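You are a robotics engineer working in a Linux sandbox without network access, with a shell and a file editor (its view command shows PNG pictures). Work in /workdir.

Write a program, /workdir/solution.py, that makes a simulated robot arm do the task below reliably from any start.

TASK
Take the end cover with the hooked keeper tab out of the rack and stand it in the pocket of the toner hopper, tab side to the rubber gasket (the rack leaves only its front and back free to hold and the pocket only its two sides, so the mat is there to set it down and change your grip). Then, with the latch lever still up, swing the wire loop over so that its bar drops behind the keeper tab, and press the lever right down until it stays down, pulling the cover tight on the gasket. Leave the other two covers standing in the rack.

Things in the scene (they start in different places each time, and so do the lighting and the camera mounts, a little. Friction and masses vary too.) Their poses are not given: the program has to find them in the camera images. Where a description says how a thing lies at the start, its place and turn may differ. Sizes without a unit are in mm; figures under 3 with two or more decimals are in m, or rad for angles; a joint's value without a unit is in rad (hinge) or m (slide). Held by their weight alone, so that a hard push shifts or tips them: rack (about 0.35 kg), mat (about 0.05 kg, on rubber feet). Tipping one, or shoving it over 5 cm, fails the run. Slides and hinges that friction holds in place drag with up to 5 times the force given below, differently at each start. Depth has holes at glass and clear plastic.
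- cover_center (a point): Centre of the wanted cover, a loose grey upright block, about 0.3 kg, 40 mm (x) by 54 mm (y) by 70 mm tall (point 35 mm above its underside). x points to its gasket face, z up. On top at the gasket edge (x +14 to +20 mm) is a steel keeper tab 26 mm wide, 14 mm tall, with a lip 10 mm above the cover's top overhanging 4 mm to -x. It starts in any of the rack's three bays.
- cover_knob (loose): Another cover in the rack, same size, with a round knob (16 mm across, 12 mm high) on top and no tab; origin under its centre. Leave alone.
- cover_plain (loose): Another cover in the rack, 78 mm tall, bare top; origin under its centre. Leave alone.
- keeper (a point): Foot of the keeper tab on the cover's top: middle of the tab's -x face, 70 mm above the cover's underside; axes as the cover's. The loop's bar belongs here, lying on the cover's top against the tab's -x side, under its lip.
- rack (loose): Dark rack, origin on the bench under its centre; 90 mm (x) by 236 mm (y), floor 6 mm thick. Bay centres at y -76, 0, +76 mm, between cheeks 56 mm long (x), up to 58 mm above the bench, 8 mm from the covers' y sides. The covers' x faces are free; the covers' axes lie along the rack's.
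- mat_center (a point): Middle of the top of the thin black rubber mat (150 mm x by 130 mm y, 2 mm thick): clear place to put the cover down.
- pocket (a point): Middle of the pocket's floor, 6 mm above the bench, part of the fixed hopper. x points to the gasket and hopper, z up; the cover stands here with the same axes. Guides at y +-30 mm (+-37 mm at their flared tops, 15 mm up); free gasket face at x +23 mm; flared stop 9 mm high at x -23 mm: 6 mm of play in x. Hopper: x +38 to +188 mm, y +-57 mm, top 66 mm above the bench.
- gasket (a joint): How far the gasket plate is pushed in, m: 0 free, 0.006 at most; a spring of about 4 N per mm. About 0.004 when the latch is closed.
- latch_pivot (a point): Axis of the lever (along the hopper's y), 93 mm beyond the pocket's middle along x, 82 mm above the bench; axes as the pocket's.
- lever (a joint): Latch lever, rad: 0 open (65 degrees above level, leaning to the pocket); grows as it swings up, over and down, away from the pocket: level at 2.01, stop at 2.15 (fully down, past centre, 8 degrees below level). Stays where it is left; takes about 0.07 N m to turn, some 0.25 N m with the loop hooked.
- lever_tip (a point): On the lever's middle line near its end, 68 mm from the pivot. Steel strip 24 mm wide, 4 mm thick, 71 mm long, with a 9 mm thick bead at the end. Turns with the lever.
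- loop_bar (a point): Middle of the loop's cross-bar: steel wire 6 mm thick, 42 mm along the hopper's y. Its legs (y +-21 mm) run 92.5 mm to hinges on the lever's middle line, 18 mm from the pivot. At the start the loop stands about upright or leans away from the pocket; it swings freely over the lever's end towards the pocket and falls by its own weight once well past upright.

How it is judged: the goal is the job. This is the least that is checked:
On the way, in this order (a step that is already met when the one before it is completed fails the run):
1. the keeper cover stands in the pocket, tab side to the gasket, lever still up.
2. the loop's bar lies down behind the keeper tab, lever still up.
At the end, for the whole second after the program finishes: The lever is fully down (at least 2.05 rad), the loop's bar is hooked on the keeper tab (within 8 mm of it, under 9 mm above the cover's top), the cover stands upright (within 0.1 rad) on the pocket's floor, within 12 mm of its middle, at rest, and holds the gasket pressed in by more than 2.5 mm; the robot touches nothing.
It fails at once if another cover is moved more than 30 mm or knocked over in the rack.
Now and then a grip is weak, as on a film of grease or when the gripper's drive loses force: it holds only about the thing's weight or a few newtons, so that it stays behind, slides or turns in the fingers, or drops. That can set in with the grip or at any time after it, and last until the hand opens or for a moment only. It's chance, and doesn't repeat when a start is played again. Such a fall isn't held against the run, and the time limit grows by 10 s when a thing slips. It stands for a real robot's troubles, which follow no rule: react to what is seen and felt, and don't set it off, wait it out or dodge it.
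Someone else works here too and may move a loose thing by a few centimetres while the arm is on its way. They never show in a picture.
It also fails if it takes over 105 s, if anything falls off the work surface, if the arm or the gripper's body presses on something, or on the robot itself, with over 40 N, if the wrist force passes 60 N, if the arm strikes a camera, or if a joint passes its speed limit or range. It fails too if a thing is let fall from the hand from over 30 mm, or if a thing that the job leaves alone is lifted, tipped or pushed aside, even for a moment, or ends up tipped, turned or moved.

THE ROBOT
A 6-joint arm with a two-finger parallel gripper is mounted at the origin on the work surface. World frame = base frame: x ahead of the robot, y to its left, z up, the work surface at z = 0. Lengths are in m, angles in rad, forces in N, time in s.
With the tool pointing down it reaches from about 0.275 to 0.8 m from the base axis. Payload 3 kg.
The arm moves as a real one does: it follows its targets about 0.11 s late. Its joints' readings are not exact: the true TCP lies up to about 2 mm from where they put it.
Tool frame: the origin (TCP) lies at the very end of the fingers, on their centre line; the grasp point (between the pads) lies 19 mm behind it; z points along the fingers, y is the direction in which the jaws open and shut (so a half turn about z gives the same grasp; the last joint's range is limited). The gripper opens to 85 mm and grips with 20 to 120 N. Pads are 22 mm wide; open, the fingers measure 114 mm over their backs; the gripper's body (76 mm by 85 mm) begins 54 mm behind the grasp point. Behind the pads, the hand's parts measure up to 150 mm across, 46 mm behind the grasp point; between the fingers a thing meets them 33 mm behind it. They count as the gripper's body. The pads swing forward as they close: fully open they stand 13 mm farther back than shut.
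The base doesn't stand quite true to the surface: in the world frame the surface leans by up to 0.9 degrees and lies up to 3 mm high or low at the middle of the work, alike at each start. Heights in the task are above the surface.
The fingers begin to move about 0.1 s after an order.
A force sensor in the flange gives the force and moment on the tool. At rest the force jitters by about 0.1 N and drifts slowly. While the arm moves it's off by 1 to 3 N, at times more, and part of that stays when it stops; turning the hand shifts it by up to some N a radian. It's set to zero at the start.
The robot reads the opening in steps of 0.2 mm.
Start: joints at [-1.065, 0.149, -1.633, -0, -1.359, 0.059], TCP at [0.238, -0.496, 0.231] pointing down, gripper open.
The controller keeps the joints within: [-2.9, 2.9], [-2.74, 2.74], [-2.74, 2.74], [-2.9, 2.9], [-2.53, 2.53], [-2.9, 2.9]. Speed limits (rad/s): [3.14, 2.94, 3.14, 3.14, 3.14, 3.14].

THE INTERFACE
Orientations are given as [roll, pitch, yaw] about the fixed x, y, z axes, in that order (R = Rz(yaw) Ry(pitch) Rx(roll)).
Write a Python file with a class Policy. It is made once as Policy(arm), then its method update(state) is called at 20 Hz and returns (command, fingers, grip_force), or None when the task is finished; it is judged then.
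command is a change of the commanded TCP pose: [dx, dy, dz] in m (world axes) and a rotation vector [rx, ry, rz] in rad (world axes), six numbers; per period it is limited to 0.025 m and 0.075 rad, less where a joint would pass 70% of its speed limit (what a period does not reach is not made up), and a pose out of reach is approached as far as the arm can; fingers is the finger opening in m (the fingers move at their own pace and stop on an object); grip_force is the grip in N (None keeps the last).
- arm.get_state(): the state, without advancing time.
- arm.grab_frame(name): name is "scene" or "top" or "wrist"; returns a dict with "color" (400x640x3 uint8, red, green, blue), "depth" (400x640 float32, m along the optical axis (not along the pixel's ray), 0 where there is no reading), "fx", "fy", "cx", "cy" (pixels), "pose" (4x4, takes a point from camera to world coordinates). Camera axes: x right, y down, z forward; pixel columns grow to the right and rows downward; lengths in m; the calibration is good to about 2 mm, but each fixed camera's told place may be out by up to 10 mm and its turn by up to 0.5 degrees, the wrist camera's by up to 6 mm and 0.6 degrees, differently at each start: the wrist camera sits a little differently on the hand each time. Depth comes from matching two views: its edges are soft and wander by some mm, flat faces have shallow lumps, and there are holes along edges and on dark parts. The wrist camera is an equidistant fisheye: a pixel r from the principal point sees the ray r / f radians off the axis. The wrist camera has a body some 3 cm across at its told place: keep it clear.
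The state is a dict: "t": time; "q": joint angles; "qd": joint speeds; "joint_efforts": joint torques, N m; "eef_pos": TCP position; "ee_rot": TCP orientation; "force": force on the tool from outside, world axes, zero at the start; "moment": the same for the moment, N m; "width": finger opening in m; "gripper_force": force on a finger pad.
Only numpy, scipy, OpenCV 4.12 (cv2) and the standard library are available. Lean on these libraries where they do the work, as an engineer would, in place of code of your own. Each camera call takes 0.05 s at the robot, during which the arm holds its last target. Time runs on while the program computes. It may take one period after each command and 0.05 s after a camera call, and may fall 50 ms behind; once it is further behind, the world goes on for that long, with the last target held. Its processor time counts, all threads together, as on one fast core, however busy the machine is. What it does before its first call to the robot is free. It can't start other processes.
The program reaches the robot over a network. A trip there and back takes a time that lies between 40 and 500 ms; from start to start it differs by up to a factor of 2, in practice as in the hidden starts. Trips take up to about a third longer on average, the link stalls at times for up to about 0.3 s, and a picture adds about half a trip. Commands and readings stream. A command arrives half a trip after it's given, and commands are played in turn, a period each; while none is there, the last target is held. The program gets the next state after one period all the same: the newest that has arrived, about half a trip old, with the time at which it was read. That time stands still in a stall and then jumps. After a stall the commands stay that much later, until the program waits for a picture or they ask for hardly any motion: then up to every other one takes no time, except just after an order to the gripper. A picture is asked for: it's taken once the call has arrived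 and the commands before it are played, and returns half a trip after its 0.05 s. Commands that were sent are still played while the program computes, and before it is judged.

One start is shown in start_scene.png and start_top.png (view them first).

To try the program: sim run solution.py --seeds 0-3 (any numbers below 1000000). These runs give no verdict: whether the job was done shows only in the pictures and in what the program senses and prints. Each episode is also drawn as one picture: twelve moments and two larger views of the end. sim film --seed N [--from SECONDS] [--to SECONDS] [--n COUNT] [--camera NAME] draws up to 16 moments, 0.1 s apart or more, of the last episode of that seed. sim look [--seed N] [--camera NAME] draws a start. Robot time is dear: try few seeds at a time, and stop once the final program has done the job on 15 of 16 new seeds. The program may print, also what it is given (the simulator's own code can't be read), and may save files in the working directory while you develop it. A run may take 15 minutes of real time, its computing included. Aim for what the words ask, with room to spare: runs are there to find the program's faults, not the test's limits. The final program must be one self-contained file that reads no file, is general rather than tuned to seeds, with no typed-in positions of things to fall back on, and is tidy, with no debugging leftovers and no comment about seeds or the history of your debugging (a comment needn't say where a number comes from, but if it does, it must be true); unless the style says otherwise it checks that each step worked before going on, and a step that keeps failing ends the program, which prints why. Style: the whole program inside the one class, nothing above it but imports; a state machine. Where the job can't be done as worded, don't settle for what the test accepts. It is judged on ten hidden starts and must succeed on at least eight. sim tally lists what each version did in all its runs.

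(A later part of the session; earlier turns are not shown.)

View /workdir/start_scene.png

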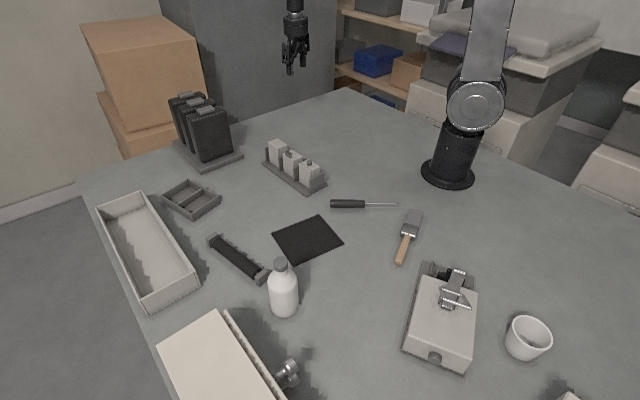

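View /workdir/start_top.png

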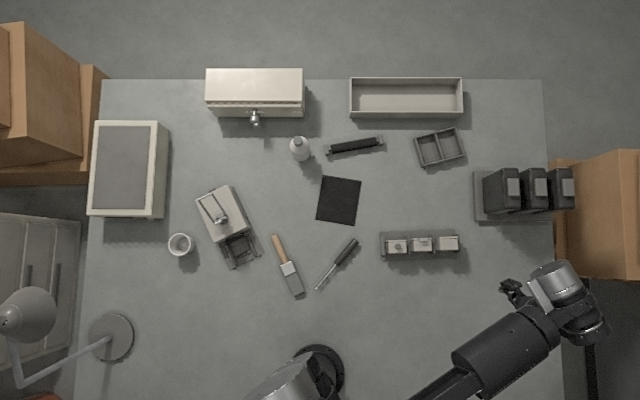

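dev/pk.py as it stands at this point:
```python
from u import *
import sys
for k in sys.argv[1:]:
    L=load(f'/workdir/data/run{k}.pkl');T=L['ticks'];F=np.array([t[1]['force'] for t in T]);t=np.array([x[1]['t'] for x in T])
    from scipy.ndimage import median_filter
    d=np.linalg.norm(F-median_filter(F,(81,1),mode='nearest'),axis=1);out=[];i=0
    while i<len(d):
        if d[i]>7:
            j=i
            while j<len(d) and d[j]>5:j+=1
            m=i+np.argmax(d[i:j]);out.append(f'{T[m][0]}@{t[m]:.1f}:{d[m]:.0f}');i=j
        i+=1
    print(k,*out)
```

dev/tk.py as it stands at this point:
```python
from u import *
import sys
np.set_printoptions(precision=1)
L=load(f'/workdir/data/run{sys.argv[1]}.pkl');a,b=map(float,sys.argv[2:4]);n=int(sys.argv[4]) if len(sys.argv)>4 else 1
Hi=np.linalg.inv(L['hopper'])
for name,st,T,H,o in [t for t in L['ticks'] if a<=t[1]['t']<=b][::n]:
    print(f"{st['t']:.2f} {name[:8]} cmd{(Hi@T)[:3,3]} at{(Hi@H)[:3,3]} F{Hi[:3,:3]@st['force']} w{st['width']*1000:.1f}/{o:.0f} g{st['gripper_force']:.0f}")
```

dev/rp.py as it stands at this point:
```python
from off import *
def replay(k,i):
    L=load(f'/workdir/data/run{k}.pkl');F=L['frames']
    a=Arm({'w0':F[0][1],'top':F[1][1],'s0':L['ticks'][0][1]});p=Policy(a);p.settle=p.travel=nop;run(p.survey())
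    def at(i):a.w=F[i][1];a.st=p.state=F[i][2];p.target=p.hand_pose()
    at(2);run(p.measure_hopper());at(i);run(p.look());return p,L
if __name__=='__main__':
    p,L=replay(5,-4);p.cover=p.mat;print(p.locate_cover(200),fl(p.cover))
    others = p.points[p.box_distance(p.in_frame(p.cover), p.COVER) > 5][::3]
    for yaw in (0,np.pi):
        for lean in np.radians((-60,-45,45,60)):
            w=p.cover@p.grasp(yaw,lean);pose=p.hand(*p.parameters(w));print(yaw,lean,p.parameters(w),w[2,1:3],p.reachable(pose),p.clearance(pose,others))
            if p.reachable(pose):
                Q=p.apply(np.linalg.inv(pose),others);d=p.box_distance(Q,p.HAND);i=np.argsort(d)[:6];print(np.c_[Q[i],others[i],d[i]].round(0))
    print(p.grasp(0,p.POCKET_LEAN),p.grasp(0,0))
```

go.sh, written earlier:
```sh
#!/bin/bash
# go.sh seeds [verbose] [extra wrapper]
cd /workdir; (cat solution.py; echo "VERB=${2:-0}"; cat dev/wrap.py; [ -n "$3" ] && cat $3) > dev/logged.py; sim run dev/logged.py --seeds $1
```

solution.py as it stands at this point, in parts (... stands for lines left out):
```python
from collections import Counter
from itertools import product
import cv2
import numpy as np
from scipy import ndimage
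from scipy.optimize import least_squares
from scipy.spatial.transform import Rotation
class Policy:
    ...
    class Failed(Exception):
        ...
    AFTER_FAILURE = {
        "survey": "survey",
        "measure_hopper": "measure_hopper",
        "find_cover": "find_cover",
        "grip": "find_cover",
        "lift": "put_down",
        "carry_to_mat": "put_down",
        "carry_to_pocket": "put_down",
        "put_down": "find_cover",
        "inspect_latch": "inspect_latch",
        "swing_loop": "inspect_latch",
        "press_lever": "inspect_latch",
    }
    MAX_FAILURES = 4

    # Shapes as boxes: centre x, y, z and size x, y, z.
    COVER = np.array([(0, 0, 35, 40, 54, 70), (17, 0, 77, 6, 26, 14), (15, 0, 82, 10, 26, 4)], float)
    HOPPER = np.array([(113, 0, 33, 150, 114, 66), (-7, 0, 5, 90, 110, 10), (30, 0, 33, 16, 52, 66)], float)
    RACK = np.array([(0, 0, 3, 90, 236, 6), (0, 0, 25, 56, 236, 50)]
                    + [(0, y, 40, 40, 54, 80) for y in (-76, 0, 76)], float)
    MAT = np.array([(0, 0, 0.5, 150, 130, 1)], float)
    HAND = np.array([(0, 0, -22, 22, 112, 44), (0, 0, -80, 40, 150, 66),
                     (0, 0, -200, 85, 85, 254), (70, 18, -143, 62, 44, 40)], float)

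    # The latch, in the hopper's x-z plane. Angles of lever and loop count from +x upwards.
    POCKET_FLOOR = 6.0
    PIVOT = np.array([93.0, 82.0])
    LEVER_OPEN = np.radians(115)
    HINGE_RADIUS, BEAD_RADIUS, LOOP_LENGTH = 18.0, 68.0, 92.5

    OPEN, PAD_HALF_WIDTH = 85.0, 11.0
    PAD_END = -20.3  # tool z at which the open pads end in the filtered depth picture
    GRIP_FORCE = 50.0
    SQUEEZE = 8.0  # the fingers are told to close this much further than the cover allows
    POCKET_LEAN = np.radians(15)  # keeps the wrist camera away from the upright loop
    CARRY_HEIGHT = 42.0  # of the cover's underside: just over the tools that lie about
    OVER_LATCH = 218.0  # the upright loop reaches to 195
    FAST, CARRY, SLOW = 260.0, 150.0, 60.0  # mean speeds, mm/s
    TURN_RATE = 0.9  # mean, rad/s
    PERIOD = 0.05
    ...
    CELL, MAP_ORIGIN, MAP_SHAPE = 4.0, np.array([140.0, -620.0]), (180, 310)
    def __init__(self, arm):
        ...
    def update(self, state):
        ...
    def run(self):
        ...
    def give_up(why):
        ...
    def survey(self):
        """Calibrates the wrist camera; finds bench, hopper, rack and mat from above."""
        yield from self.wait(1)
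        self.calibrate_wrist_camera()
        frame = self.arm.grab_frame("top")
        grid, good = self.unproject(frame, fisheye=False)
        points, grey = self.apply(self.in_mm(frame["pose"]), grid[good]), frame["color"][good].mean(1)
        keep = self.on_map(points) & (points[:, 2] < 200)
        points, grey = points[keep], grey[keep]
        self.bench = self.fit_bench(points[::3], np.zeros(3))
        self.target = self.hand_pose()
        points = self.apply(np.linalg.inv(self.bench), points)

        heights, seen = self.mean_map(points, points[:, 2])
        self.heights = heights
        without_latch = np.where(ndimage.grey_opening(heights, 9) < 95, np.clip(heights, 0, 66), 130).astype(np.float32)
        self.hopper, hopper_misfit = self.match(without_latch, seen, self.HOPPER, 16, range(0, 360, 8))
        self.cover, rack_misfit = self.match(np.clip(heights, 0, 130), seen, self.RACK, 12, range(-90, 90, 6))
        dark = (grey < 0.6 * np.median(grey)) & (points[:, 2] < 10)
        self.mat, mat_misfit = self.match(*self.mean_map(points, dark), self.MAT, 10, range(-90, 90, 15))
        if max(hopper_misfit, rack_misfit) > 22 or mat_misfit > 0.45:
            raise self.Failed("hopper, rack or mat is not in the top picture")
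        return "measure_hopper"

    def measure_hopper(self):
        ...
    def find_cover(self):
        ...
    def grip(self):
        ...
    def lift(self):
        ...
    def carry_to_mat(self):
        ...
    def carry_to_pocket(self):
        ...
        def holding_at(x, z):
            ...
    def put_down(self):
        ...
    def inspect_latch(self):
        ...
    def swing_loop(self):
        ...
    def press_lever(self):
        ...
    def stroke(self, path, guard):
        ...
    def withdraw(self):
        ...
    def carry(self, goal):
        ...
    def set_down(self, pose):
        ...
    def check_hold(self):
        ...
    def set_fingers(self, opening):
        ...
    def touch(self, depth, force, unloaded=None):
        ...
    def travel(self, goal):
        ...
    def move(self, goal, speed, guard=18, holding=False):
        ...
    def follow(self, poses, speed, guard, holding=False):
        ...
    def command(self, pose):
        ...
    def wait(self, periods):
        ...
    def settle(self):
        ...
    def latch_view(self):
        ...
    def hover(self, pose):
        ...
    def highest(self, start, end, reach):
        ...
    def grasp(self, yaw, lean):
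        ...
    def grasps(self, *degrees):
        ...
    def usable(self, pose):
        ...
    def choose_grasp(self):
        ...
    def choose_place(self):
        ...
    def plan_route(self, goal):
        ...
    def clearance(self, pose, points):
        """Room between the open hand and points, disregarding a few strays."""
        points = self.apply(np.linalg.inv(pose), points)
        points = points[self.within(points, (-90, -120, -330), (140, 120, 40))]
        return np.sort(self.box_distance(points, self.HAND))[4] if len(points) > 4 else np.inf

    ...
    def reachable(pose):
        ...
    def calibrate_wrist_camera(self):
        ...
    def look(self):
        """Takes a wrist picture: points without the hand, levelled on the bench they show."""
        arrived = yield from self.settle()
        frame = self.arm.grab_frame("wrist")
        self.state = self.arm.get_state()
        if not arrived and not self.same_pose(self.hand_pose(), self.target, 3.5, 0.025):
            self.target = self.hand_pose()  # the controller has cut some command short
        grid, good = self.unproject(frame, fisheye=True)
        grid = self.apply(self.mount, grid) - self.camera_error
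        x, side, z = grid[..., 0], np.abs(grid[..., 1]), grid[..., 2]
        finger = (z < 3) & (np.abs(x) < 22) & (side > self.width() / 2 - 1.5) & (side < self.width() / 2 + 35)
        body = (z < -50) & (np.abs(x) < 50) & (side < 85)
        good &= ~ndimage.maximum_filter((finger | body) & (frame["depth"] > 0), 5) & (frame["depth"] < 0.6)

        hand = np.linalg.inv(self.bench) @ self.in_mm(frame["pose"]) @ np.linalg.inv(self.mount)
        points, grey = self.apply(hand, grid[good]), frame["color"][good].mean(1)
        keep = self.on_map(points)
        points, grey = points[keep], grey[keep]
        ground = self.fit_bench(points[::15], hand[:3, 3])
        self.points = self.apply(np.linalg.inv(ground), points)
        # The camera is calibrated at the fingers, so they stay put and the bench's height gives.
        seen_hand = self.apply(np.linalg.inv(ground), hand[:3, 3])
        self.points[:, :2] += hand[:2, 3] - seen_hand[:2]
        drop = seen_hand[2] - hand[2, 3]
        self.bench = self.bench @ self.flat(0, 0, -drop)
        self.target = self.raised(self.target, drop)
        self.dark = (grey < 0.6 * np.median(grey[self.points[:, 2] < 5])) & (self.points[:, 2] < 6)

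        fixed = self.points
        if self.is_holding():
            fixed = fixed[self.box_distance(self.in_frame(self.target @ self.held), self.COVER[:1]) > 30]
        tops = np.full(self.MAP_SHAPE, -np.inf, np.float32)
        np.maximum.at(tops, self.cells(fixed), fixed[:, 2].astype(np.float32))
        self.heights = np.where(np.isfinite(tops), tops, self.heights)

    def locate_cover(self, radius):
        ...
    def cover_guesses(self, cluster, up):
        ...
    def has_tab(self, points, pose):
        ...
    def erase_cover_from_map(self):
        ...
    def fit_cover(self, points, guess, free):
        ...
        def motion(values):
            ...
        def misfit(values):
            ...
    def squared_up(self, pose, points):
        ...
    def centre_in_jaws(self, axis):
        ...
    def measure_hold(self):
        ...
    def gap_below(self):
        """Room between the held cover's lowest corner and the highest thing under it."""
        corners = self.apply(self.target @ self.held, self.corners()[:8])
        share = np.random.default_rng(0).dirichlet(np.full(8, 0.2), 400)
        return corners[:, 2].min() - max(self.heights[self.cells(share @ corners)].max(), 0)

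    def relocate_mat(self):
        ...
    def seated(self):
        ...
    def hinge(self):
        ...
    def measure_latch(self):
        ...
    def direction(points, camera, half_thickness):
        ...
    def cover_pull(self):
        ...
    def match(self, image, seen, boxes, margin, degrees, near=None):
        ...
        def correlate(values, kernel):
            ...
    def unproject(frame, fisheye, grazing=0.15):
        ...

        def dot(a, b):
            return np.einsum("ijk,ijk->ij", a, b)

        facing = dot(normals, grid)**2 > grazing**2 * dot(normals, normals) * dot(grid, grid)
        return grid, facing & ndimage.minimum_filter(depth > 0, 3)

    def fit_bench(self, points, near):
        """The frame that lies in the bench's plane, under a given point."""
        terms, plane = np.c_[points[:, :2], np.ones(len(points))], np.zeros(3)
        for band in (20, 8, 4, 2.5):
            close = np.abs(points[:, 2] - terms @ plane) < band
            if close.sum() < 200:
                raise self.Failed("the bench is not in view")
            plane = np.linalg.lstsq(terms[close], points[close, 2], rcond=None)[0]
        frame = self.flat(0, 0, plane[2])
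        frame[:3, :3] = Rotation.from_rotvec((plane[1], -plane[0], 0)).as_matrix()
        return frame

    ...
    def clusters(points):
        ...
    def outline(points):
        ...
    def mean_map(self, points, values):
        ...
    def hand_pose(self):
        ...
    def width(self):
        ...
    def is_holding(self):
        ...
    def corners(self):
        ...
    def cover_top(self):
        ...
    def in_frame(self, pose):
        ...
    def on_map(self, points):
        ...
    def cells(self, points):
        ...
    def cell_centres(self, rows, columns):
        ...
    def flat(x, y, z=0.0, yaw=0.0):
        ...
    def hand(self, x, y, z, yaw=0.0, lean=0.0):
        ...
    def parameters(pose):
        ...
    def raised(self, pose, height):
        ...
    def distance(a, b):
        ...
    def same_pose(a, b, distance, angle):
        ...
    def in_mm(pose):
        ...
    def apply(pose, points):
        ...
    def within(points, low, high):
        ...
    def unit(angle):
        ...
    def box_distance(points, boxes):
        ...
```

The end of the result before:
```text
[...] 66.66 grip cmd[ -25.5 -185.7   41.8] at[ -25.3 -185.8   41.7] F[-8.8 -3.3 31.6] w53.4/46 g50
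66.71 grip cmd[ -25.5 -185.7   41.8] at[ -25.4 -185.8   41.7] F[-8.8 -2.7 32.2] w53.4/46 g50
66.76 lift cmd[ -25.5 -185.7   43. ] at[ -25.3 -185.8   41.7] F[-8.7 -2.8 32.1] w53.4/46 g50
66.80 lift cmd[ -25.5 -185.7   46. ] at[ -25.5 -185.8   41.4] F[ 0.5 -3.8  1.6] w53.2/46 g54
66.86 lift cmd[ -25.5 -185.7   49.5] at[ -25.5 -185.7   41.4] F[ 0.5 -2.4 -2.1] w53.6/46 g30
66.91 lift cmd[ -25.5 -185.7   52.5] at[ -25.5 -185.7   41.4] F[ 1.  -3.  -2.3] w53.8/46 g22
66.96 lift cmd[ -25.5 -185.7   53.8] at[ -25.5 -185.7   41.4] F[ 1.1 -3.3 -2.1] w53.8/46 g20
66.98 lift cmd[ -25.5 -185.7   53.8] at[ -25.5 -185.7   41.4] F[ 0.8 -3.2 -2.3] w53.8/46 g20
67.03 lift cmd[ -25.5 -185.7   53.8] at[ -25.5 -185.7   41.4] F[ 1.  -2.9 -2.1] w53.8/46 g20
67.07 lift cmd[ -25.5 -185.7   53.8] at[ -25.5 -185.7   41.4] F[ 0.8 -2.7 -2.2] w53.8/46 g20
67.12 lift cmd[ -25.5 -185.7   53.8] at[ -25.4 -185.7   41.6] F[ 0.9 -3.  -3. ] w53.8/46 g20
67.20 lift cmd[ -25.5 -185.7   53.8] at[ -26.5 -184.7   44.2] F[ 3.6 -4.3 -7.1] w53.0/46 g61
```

```bash
cd /workdir; python3 - <<'E'
s=open('solution.py').read()
def rep(a,b):
    global s
    assert s.count(a)==1,(s.count(a),a)
    s=s.replace(a,b)
rep("GRIP_FORCE = 50.0","GRIP_FORCE = 28.0  # ample for the cover; closing harder presses it onto its support")
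rep("self.fit_bench(points[::3], np.zeros(3))","self.fit_bench(points[::3])")
rep("self.fit_bench(points[::15], hand[:3, 3])","self.fit_bench(points[::15])")
rep('''    def fit_bench(self, points, near):
        """The frame that lies in the bench's plane, under a given point."""''','''    def fit_bench(self, points):
        """The points' own frame, laid onto the plane of the bench that they show."""''')
rep('''        share = np.random.default_rng(0).dirichlet(np.full(8, 0.2), 400)
        return corners[:, 2].min() - max(self.heights[self.cells(share @ corners)].max(), 0)''','''        footprint = np.linspace(corners[:, None], corners[None], 12)
        return corners[:, 2].min() - max(self.heights[self.cells(footprint)].max(), 0)''')
open('solution.py','w').write(s)
E
for m in "side 8 0" "dropmat 12 45"; do set -- $m; (echo "MODE='$1';WHEN=$3"; cat dev/inj.py) > dev/i.py; dev/go.sh $2 1 dev/i.py | sed -n '1,2p;10,$p'|grep -v "hold True \[ \?-\?0. *-\?0. *-\?0.\]"; done; cd dev; python3 pk.py 14 15
```

```text
seed 8: stopped at 32.18 s: the arm or the gripper's body pressed on something with over 40 N (gripper body/arm wrist3 on cover_plain_c0) (32.18 s, 2.42 s of it while the program computed)
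  peaks (forces smoothed over 0.04 s; joint_speed as a share of its limit): {'wrist_N': 41.18, 'joint_speed': 0.46}
    [12.4] lift
      hold True [  0.   -0.  -11.8] [-0.3  0.   0. ] 39.6 18
    13.5 s, lift: the cover has slipped in the fingers
    [13.5] put_down
      touch True after 1.3 z 56.9
    [16.0] find_cover
      cover True [ 525.7 -355.     5.7] [ 0.   0.  -3.9] in hopper [-272.1 -547.1    5.7] [  0.    0.  -35.4]
    [19.7] grip
      cover True [ 525.2 -354.2    5.6] [ 0.   0.  -5.1] in hopper [-272.1 -546.2    5.6] [  0.    0.  -36.6]
    [24.7] lift
    [26.5] carry_to_mat
seed 8 drawn, picture: /workdir/pics/film_26_8.png
1 run
seed 12: ran (27.1 s, 2.55 s of it while the program computed)
  peaks (forces smoothed over 0.04 s; joint_speed as a share of its limit): {'wrist_N': 11.68, 'joint_speed': 0.44}
    [12.3] lift
    [14.1] carry_to_mat
    16.6 s, carry_to_mat: the cover has left the fingers
    [16.6] put_down
    [17.2] find_cover
      cover False [504.2 -63.4  43.2] [0.  0.  8.4] in hopper [  27.4 -427.1   43.2] [ 0.   0.  -7.5]
      cover True [504.9 -90.6  20.6] [ 72.  -88.3 -82.3] in hopper [  20.7 -453.5   20.6] [ 72.  -88.3 -98.3]
    [22.4] grip
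    22.4 s, grip: there is no room to grip the cover
    [22.4] find_cover
      cover True [504.4 -92.1  20.4] [ 75.2 -87.9 -87.3] in hopper [  19.8 -454.7   20.4] [  75.2  -87.9 -103.3]
    [23.6] grip
    23.6 s, grip: there is no room to grip the cover
    [23.6] find_cover
      cover True [504.7 -91.5  20.7] [ 82.5 -87.8 -93.8] in hopper [  20.2 -454.2   20.7] [  82.5  -87.8 -109.7]
    [24.6] grip
    24.6 s, grip: there is no room to grip the cover
    [24.6] find_cover
      cover True [505.1 -91.1  20.5] [ 73.4 -88.2 -83.7] in hopper [  20.7 -453.9   20.5] [ 73.4 -88.2 -99.6]
    [25.5] grip
    25.5 s, grip: there is no room to grip the cover
    Stopping: grip keeps failing.
    log 14
seed 12 drawn, picture: /workdir/pics/film_27_12.png
1 run
14 grip@12.2:15 put_down@16.7:17
Traceback (most recent call last):
  File "/workdir/dev/pk.py", line 4, in <module>
    L=load(f'/workdir/data/run{k}.pkl');T=L['ticks'];F=np.array([t[1]['force'] for t in T]);t=np.array([x[1]['t'] for x in T])
  File "/workdir/dev/u.py", line 4, in load
    def load(p): return pickle.load(open(p,'rb'))
                                    ~~~~^^^^^^^^
FileNotFoundError: [Errno 2] No such file or directory: '/workdir/data/run15.pkl'
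```

View /workdir/pics/film_26_8.png

View /workdir/pics/film_27_12.png

```bash
cd /workdir/dev; python3 tk.py 14 15.3 17.3; cat > rp4.py <<'E'
from rp import *
p,L=replay(int(sys.argv[1]),int(sys.argv[2]));p.cover=p.target;print(p.locate_cover(200),fl(p.cover))
others = p.points[p.box_distance(p.in_frame(p.cover), p.COVER) > 5][::3]
for w in p.cover@p.grasps(-90,-60,-45,45,60,90):
    if abs(w[2,1])<.4 and w[2,2]<-.45:
        pose=p.hand(*p.parameters(w));print(p.parameters(w),p.reachable(pose),p.clearance(pose,others))
        Q=p.apply(np.linalg.inv(pose),others);d=p.box_distance(Q,p.HAND);i=np.argsort(d)[[0,4]];print(np.c_[Q[i],others[i],d[i]].round(0))
E
python3 rp4.py 14 -1
```

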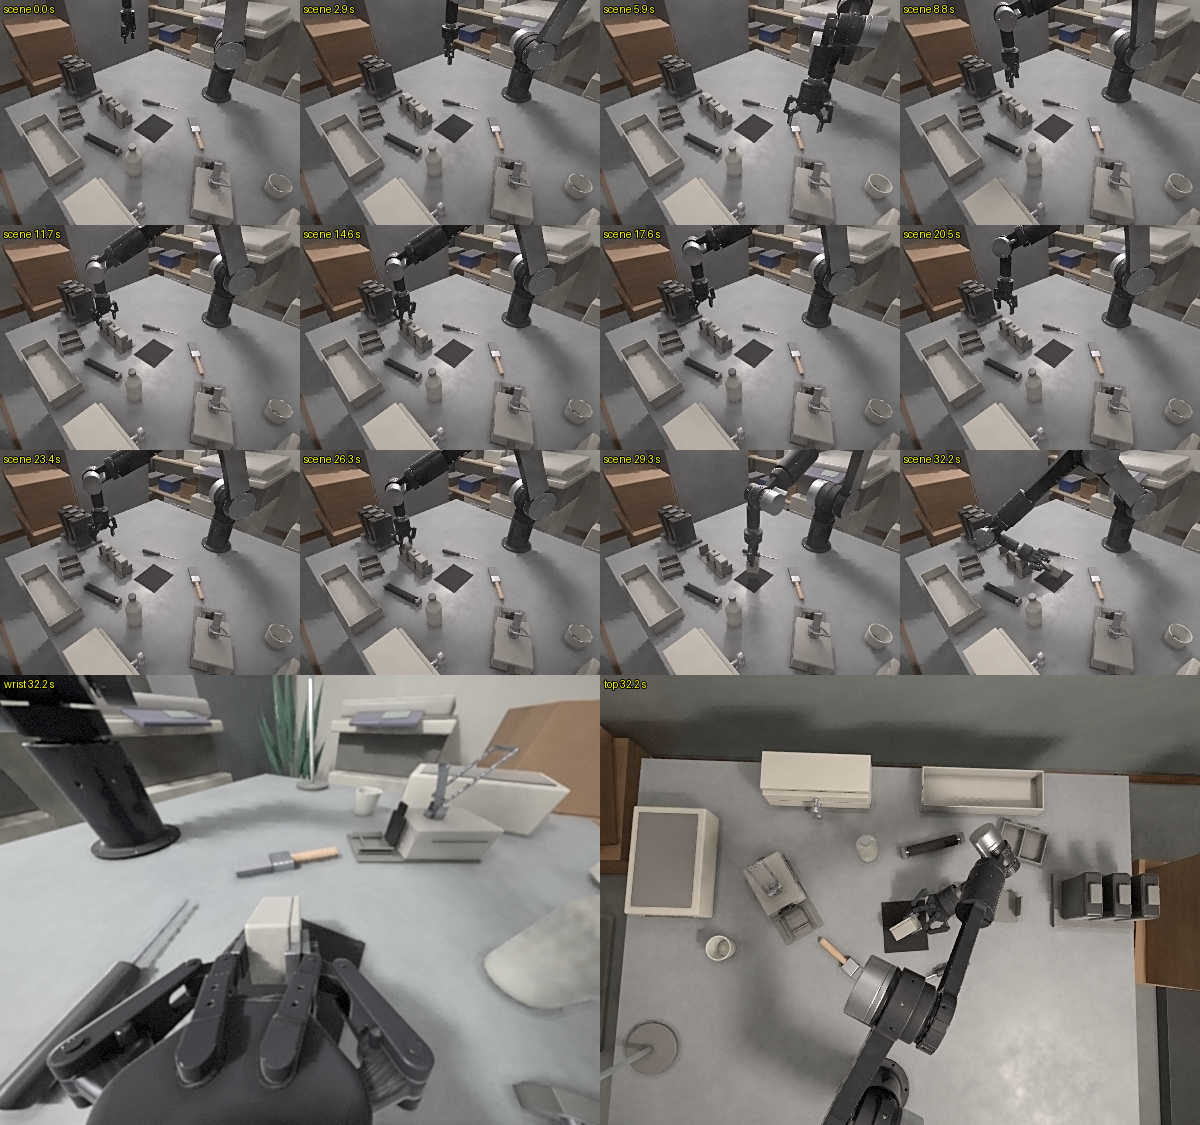

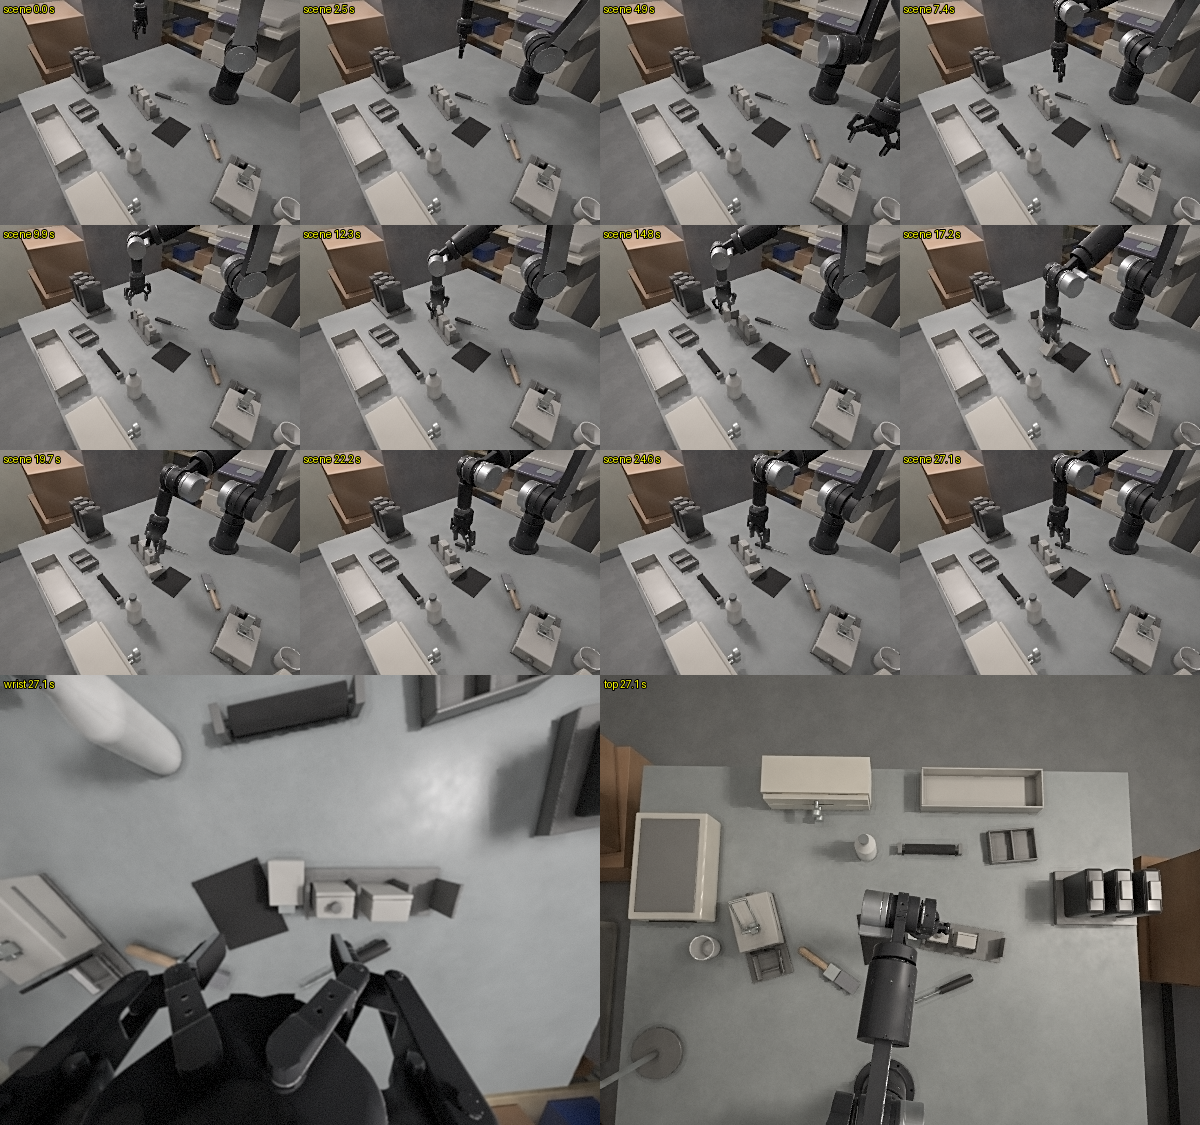

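```text
15.31 carry_to cmd[ -17.1 -586.1   82.4] at[ -42.  -637.7   81.3] F[-0.4  0.5 -3.3] w39.6/32 g29
15.38 carry_to cmd[ -12.6 -576.3   82.4] at[ -37.3 -628.1   81.8] F[-1.1  0.8 -2.3] w39.6/32 g29
15.43 carry_to cmd[  -8.1 -566.4   82.4] at[ -33.2 -620.4   82.3] F[-0.6  0.2 -3.2] w39.6/32 g29
15.47 carry_to cmd[  -3.6 -556.4   82.4] at[ -29.8 -613.4   82.6] F[-0.2  1.2 -2.4] w39.6/32 g29
15.52 carry_to cmd[   1.  -546.5   82.4] at[ -25.7 -604.5   82.9] F[-2.   0.2 -2.3] w39.6/32 g29
15.57 carry_to cmd[   5.4 -536.8   82.4] at[ -21.5 -595.3   83. ] F[-0.7  0.9 -2.9] w39.6/32 g29
15.61 carry_to cmd[   9.8 -527.2   82.4] at[ -17.9 -587.4   83. ] F[-0.7  1.3 -1.9] w39.6/32 g29
15.67 carry_to cmd[  14.  -517.9   82.4] at[ -12.8 -576.1   83. ] F[-1.4  0.4 -1.4] w39.6/32 g29
15.69 carry_to cmd[  18.1 -509.    82.4] at[ -10.6 -571.2   83. ] F[-1.6  0.6 -2.3] w39.6/32 g29
15.75 carry_to cmd[  22.  -500.6   82.4] at[  -5.3 -559.7   83. ] F[-1.5  0.4 -3. ] w39.6/32 g29
15.81 carry_to cmd[  25.6 -492.6   82.4] at[  -0.1 -548.1   83.1] F[-1.2  0.7 -3.1] w39.6/32 g29
15.88 carry_to cmd[  28.9 -485.4   82.4] at[   5.8 -535.1   83.1] F[-1.4  0.6 -3.6] w39.6/32 g29
15.93 carry_to cmd[  31.9 -478.8   82.4] at[  10.2 -525.6   83.2] F[-1.2  0.9 -2.3] w39.6/32 g29
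15.97 carry_to cmd[  34.6 -473.    82.4] at[  13.7 -517.9   83.2] F[-0.2  0.9 -2.3] w39.6/32 g29
16.02 carry_to cmd[  36.8 -468.    82.4] at[  17.8 -509.    83.2] F[ 0.   0.9 -3.1] w39.6/32 g29
16.07 carry_to cmd[  38.6 -464.    82.4] at[  21.6 -500.5   83.2] F[-0.5  0.8 -2.5] w39.6/32 g29
16.12 carry_to cmd[  40.  -461.1   82.4] at[  25.8 -491.2   83.2] F[-1.2  1.  -2.1] w39.6/32 g29
16.18 carry_to cmd[  40.8 -459.3   82.4] at[  29.1 -484.    83.3] F[-0.8  0.8 -2.7] w39.6/32 g29
16.19 carry_to cmd[  41.1 -458.6   82.4] at[  30.2 -481.7   83.2] F[-0.6  0.5 -1.7] w39.6/32 g29
16.27 carry_to cmd[  40.6 -457.6   82.4] at[  34.7 -472.3   83.3] F[-0.4  0.2 -1.8] w39.6/32 g29
16.32 carry_to cmd[  39.3 -454.7   82.4] at[  37.  -467.6   83.2] F[-0.1  0.9 -1.7] w39.6/32 g29
16.38 carry_to cmd[  37.2 -450.1   82.4] at[  38.7 -463.9   83.2] F[-0.5  0.6 -2. ] w39.6/32 g29
16.42 carry_to cmd[  34.4 -444.    82.4] at[  39.8 -461.5   83.1] F[-1.   1.4 -2.2] w39.6/32 g29
16.47 carry_to cmd[  31.  -436.8   82.4] at[  40.7 -459.7   83.1] F[-0.5  1.1 -2.8] w39.6/32 g29
16.52 carry_to cmd[  27.2 -428.5   82.4] at[  40.9 -458.3   83. ] F[-0.9  0.2 -1.3] w40.2/32 g1
16.57 put_down cmd[  27.2 -428.5   82.4] at[  40.3 -456.7   82.9] F[-0.1  0.4 -0.3] w46.7/32 g0
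16.62 put_down cmd[  27.2 -428.5   82.4] at[  38.9 -453.8   82.8] F[-0.4  1.   0.3] w49.8/32 g0
16.67 put_down cmd[  27.2 -428.5   82.4] at[  36.9 -450.1   82.7] F[ 0.3 -0.1  0.3] w50.0/32 g0
16.72 put_down cmd[  27.2 -428.5   82.4] at[  33.8 -444.6   82.9] F[-3.6 -3.5 15.5] w44.1/32 g8
16.77 put_down cmd[  27.2 -428.5   82.4] at[  30.1 -437.2   83.6] F[-1.3  0.7  1.2] w35.5/32 g0
16.81 put_down cmd[  27.2 -428.5   82.4] at[  28.6 -433.7   83.6] F[-1.9  1.5 -0.6] w32.4/32 g0
16.88 put_down cmd[  27.2 -428.5   82.4] at[  27.  -429.8   83.8] F[-1.3  1.3  0.3] w32.0/32 g0
16.92 put_down cmd[  27.2 -428.5   82.4] at[  27.  -429.1   83.9] F[-0.2  0.8  0.3] w32.0/32 g0
16.98 find_cov cmd[  27.2 -428.5   83.6] at[  27.1 -429.    85.1] F[-0.7  0.4  0.9] w32.0/85 g0
True [505.1 -91.1  20.5] [ 73.4 -88.2 -83.7]
[453.8777 -81.5082  11.9608  -0.1796  -0.0089] True -17.03900490593847
[[  -1.   55.  -65.  443. -136.   77.  -18.]
 [   1.   51.  -64.  446. -132.   76.  -17.]]
[458.7985 -82.4106  12.2559  -0.1796   0.5147] False -12.760651262103124
[[   6.   61.  -68.  421. -137.   74.  -14.]
 [   7.   61.  -67.  422. -138.   74.  -13.]]
[458.9216 -82.5403  15.8007  -0.1796   0.7765] False -7.777117840065273
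[[   1.   32.  -57.  415. -107.   57.  -10.]
 [   6.   32.  -55.  419. -107.   59.   -8.]]
[458.9216 -82.5403  15.8007   2.962   -0.7765] False -7.77711784006533
[[  -1.  -32.  -57.  415. -107.   57.  -10.]
 [  -6.  -32.  -55.  419. -107.   59.   -8.]]
[458.7985 -82.4106  12.2559   2.962   -0.5147] False -12.760651262103124
[[  -6.  -61.  -68.  421. -137.   74.  -14.]
 [  -7.  -61.  -67.  422. -138.   74.  -13.]]
[453.8777 -81.5082  11.9608   2.962    0.0089] False -17.03900490593847
[[   1.  -55.  -65.  443. -136.   77.  -18.]
 [  -1.  -51.  -64.  446. -132.   76.  -17.]]
```

```bash
cd /workdir; python3 - <<'E'
s=open('solution.py').read()
a='''    HAND = np.array([(0, 0, -22, 22, 112, 44), (0, 0, -80, 40, 150, 66),
                     (0, 0, -200, 85, 85, 254), (70, 18, -143, 62, 44, 40)], float)'''
assert a in s
s=s.replace(a,'''    HAND = np.array([(0, 0, -22, 22, 112, 44), (0, 0, -80, 40, 150, 66),  # open fingers, their links
                     (0, 0, -120, 85, 85, 94), (0, 0, -250, 110, 110, 170),  # body, wrist
                     (70, 18, -143, 62, 44, 40)], float)  # camera''')
s=s.replace("(-90, -120, -330), (140, 120, 40)","(-90, -120, -360), (140, 120, 40)")
open('solution.py','w').write(s)
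E
sed -i 's/q\[4\]=1.1;/q[4]=-.8*np.sign(np.sin(q[3]));/' dev/inj.py
(echo "MODE='side';WHEN=0"; cat dev/inj.py) > dev/i.py; dev/go.sh 4 1 dev/i.py | sed -n '1,2p;10,$p'|grep -v "hold True \[ \?-\?0. *-\?0. *-\?0.\]"; dev/go.sh 20-25
```

```text
seed 4: ran (71.65 s, 3.0 s of it while the program computed)
  peaks (forces smoothed over 0.04 s; joint_speed as a share of its limit): {'wrist_N': 18.28, 'joint_speed': 0.69}
    [12.5] lift
    [14.3] carry_to_mat
    [19.5] find_cover
      cover True [631.3  42.5  29.3] [-90.3   0.9  15.5] in hopper [ 144.6 -300.9   29.3] [-90.3   0.9   1.6]
    [23.1] grip
      cover True [628.5  38.8  29.1] [-90.2   0.4  14.1] in hopper [ 141.  -303.8   29.1] [-90.2   0.4   0.2]
    [27.9] lift
    [29.9] carry_to_mat
      touch True after 5.6 z 47.4
    [36.6] find_cover
      cover True [631.1  41.6   2.2] [ 0.   0.  -0.4] in hopper [ 144.2 -301.7    2.2] [  0.    0.  -14.2]
    [41.1] grip
    [43.1] lift
    [44.9] carry_to_pocket
      touch True after 3.8 z 45.6
    [51.4] find_cover
      cover True [419.4 300.4   6. ] [ 0.   0.  12.6] in hopper [0.8 0.3 6. ] [ 0.   0.  -1.3]
    [53.3] inspect_latch
      lever 0.09 loop 78 side room 160
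    [53.3] swing_loop
    [58.5] inspect_latch
      lever 0.08 loop 192 side room 161
    [59.8] press_lever
      touch True after 4.8 z 76.6
    [68.0] inspect_latch
      lever 2.15 loop 180 side room 160
    Latched: lever at 2.15 rad, cover pulled in by 7.5 mm.
    log 15
seed 4 drawn, picture: /workdir/pics/film_28_4.png
1 run
seed 20: ran (57.63 s, 2.38 s of it while the program computed)
  peaks (forces smoothed over 0.04 s; joint_speed as a share of its limit): {'wrist_N': 18.99, 'joint_speed': 0.55}
  printed:
    [0.0] survey; [0.0] measure_hopper; [5.5] find_cover; [8.7] grip; [13.2] lift; [15.0] carry_to_mat;   touch True after 4.8 z 42.5
    [20.7] find_cover; [24.4] grip; [26.6] lift; [28.4] carry_to_pocket;   touch True after 4.8 z 45.8
    [35.5] find_cover; 
      in hopper [ 1.  -0.5  5.6] [ 0.   0.  -1.2]
    [37.6] inspect_latch;   lever 0.09 loop 47 side room 137
    [37.6] swing_loop; [43.9] inspect_latch;   lever 0.09 loop 193 side room 135
    [45.4] press_lever;   touch True after 5.6 z 76.1
    [54.1] inspect_latch;   lever 2.15 loop 180 side room 135
    Latched: lever at 2.15 rad, cover pulled in by 9.9 mm.
    log 18
seed 21: ran (55.85 s, 2.42 s of it while the program computed)
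  peaks (forces smoothed over 0.04 s; joint_speed as a share of its limit): {'wrist_N': 19.29, 'joint_speed': 0.59}
  printed:
    [0.0] survey; [0.0] measure_hopper; [5.3] find_cover; [8.2] grip; [13.2] lift; [15.0] carry_to_mat;   touch True after 4.9 z 42.5
    [20.5] find_cover; [24.3] grip; [26.4] lift; [28.4] carry_to_pocket;   touch True after 4.7 z 46.1
    [34.7] find_cover; 
      in hopper [ 0.2 -0.5  5.9] [ 0.   0.  -0.9]
    [36.9] inspect_latch;   lever 0.02 loop 80 side room 999
    [36.9] swing_loop; [41.9] inspect_latch;   lever 0.02 loop 192 side room 999
    [43.2] press_lever;   touch True after 6.1 z 75.6
    [52.3] inspect_latch;   lever 2.15 loop 180 side room 999
    Latched: lever at 2.15 rad, cover pulled in by 8.3 mm.
    log 16
seed 22: ran (55.82 s, 2.17 s of it while the program computed)
  peaks (forces smoothed over 0.04 s; joint_speed as a share of its limit): {'wrist_N': 24.64, 'joint_speed': 0.54}
  printed:
    [0.0] survey; [0.0] measure_hopper; [4.7] find_cover; [7.0] grip; [11.9] lift; [13.7] carry_to_mat;   touch True after 5.0 z 42.1
    [19.1] find_cover; [22.8] grip; [25.0] lift; [26.8] carry_to_pocket;   touch True after 4.7 z 46.0
    [33.1] find_cover; 
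      in hopper [ 1.  -0.9  5.5] [0.  0.  0.2]
    [35.1] inspect_latch;   lever 0.13 loop 44 side room 999
    [35.1] swing_loop; [41.5] inspect_latch;   lever 0.14 loop 193 side room 999
    [42.9] press_lever;   touch True after 7.0 z 74.8
    [52.4] inspect_latch;   lever 2.15 loop 180 side room 999
    Latched: lever at 2.15 rad, cover pulled in by 9.6 mm.
    log 19
seed 23: ran (54.0 s, 2.42 s of it while the program computed)
  peaks (forces smoothed over 0.04 s; joint_speed as a share of its limit): {'wrist_N': 16.49, 'joint_speed': 0.58}
  printed:
    [0.0] survey; [0.0] measure_hopper; [4.6] find_cover; [7.3] grip; [11.7] lift; [13.4] carry_to_mat;   touch True after 4.7 z 42.6
    [19.9] find_cover; [23.6] grip; [25.6] lift; [27.5] carry_to_pocket;   touch True after 3.2 z 47.4
    [32.5] find_cover; 
      in hopper [ 1.4 -0.2  5.9] [ 0.  0. -0.]
    [34.5] inspect_latch;   lever 0.09 loop 47 side room 145
    [34.5] swing_loop; [40.8] inspect_latch;   lever 0.10 loop 192 side room 145
    [42.0] press_lever;   touch True after 6.2 z 75.6
    [50.7] inspect_latch;   lever 2.15 loop 180 side room 144
    Latched: lever at 2.15 rad, cover pulled in by 8.4 mm.
    log 17
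seed 24: ran (53.63 s, 2.24 s of it while the program computed)
  peaks (forces smoothed over 0.04 s; joint_speed as a share of its limit): {'wrist_N': 17.41, 'joint_speed': 0.53}
  printed:
    [0.0] survey; [0.0] measure_hopper; [5.1] find_cover; [7.8] grip; [12.6] lift; [14.2] carry_to_mat;   touch True after 5.2 z 42.3
    [19.5] find_cover; [23.1] grip; [25.1] lift; [26.8] carry_to_pocket;   touch True after 4.9 z 45.8
    [32.1] find_cover; 
      in hopper [-0.8 -0.   5.6] [0.  0.  0.5]
    [34.0] inspect_latch;   lever 0.09 loop 46 side room 133
    [34.0] swing_loop; [40.2] inspect_latch;   lever 0.09 loop 193 side room 132
    [41.5] press_lever;   touch True after 5.8 z 76.0
    [50.3] inspect_latch;   lever 2.15 loop 180 side room 132
    Latched: lever at 2.15 rad, cover pulled in by 9.4 mm.
    log 21
seed 25: ran (55.47 s, 2.38 s of it while the program computed)
  peaks (forces smoothed over 0.04 s; joint_speed as a share of its limit): {'wrist_N': 14.75, 'joint_speed': 0.62}
  printed:
    [0.0] survey; [0.0] measure_hopper; [5.3] find_cover; [8.1] grip; [12.8] lift; [14.6] carry_to_mat;   touch True after 4.1 z 42.6
    [20.2] find_cover; [23.8] grip; [25.9] lift; [27.7] carry_to_pocket;   touch True after 4.5 z 46.0
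    [33.4] find_cover; 
      in hopper [-0.   0.2  5.7] [ 0.   0.  -0.3]
    [35.4] inspect_latch;   lever 0.14 loop 44 side room 132
    [35.4] swing_loop; [41.9] inspect_latch;   lever 0.15 loop 193 side room 133
    [43.2] press_lever;   touch True after 5.1 z 76.6
    [51.8] inspect_latch;   lever 2.15 loop 180 side room 133
    Latched: lever at 2.15 rad, cover pulled in by 9.9 mm.
    log 20
seed 20 drawn, picture: /workdir/pics/film_34_20.png
seed 21 drawn, picture: /workdir/pics/film_34_21.png
seed 22 drawn, picture: /workdir/pics/film_34_22.png
seed 23 drawn, picture: /workdir/pics/film_34_23.png
seed 24 drawn, picture: /workdir/pics/film_34_24.png
seed 25 drawn, picture: /workdir/pics/film_34_25.png
6 run
```

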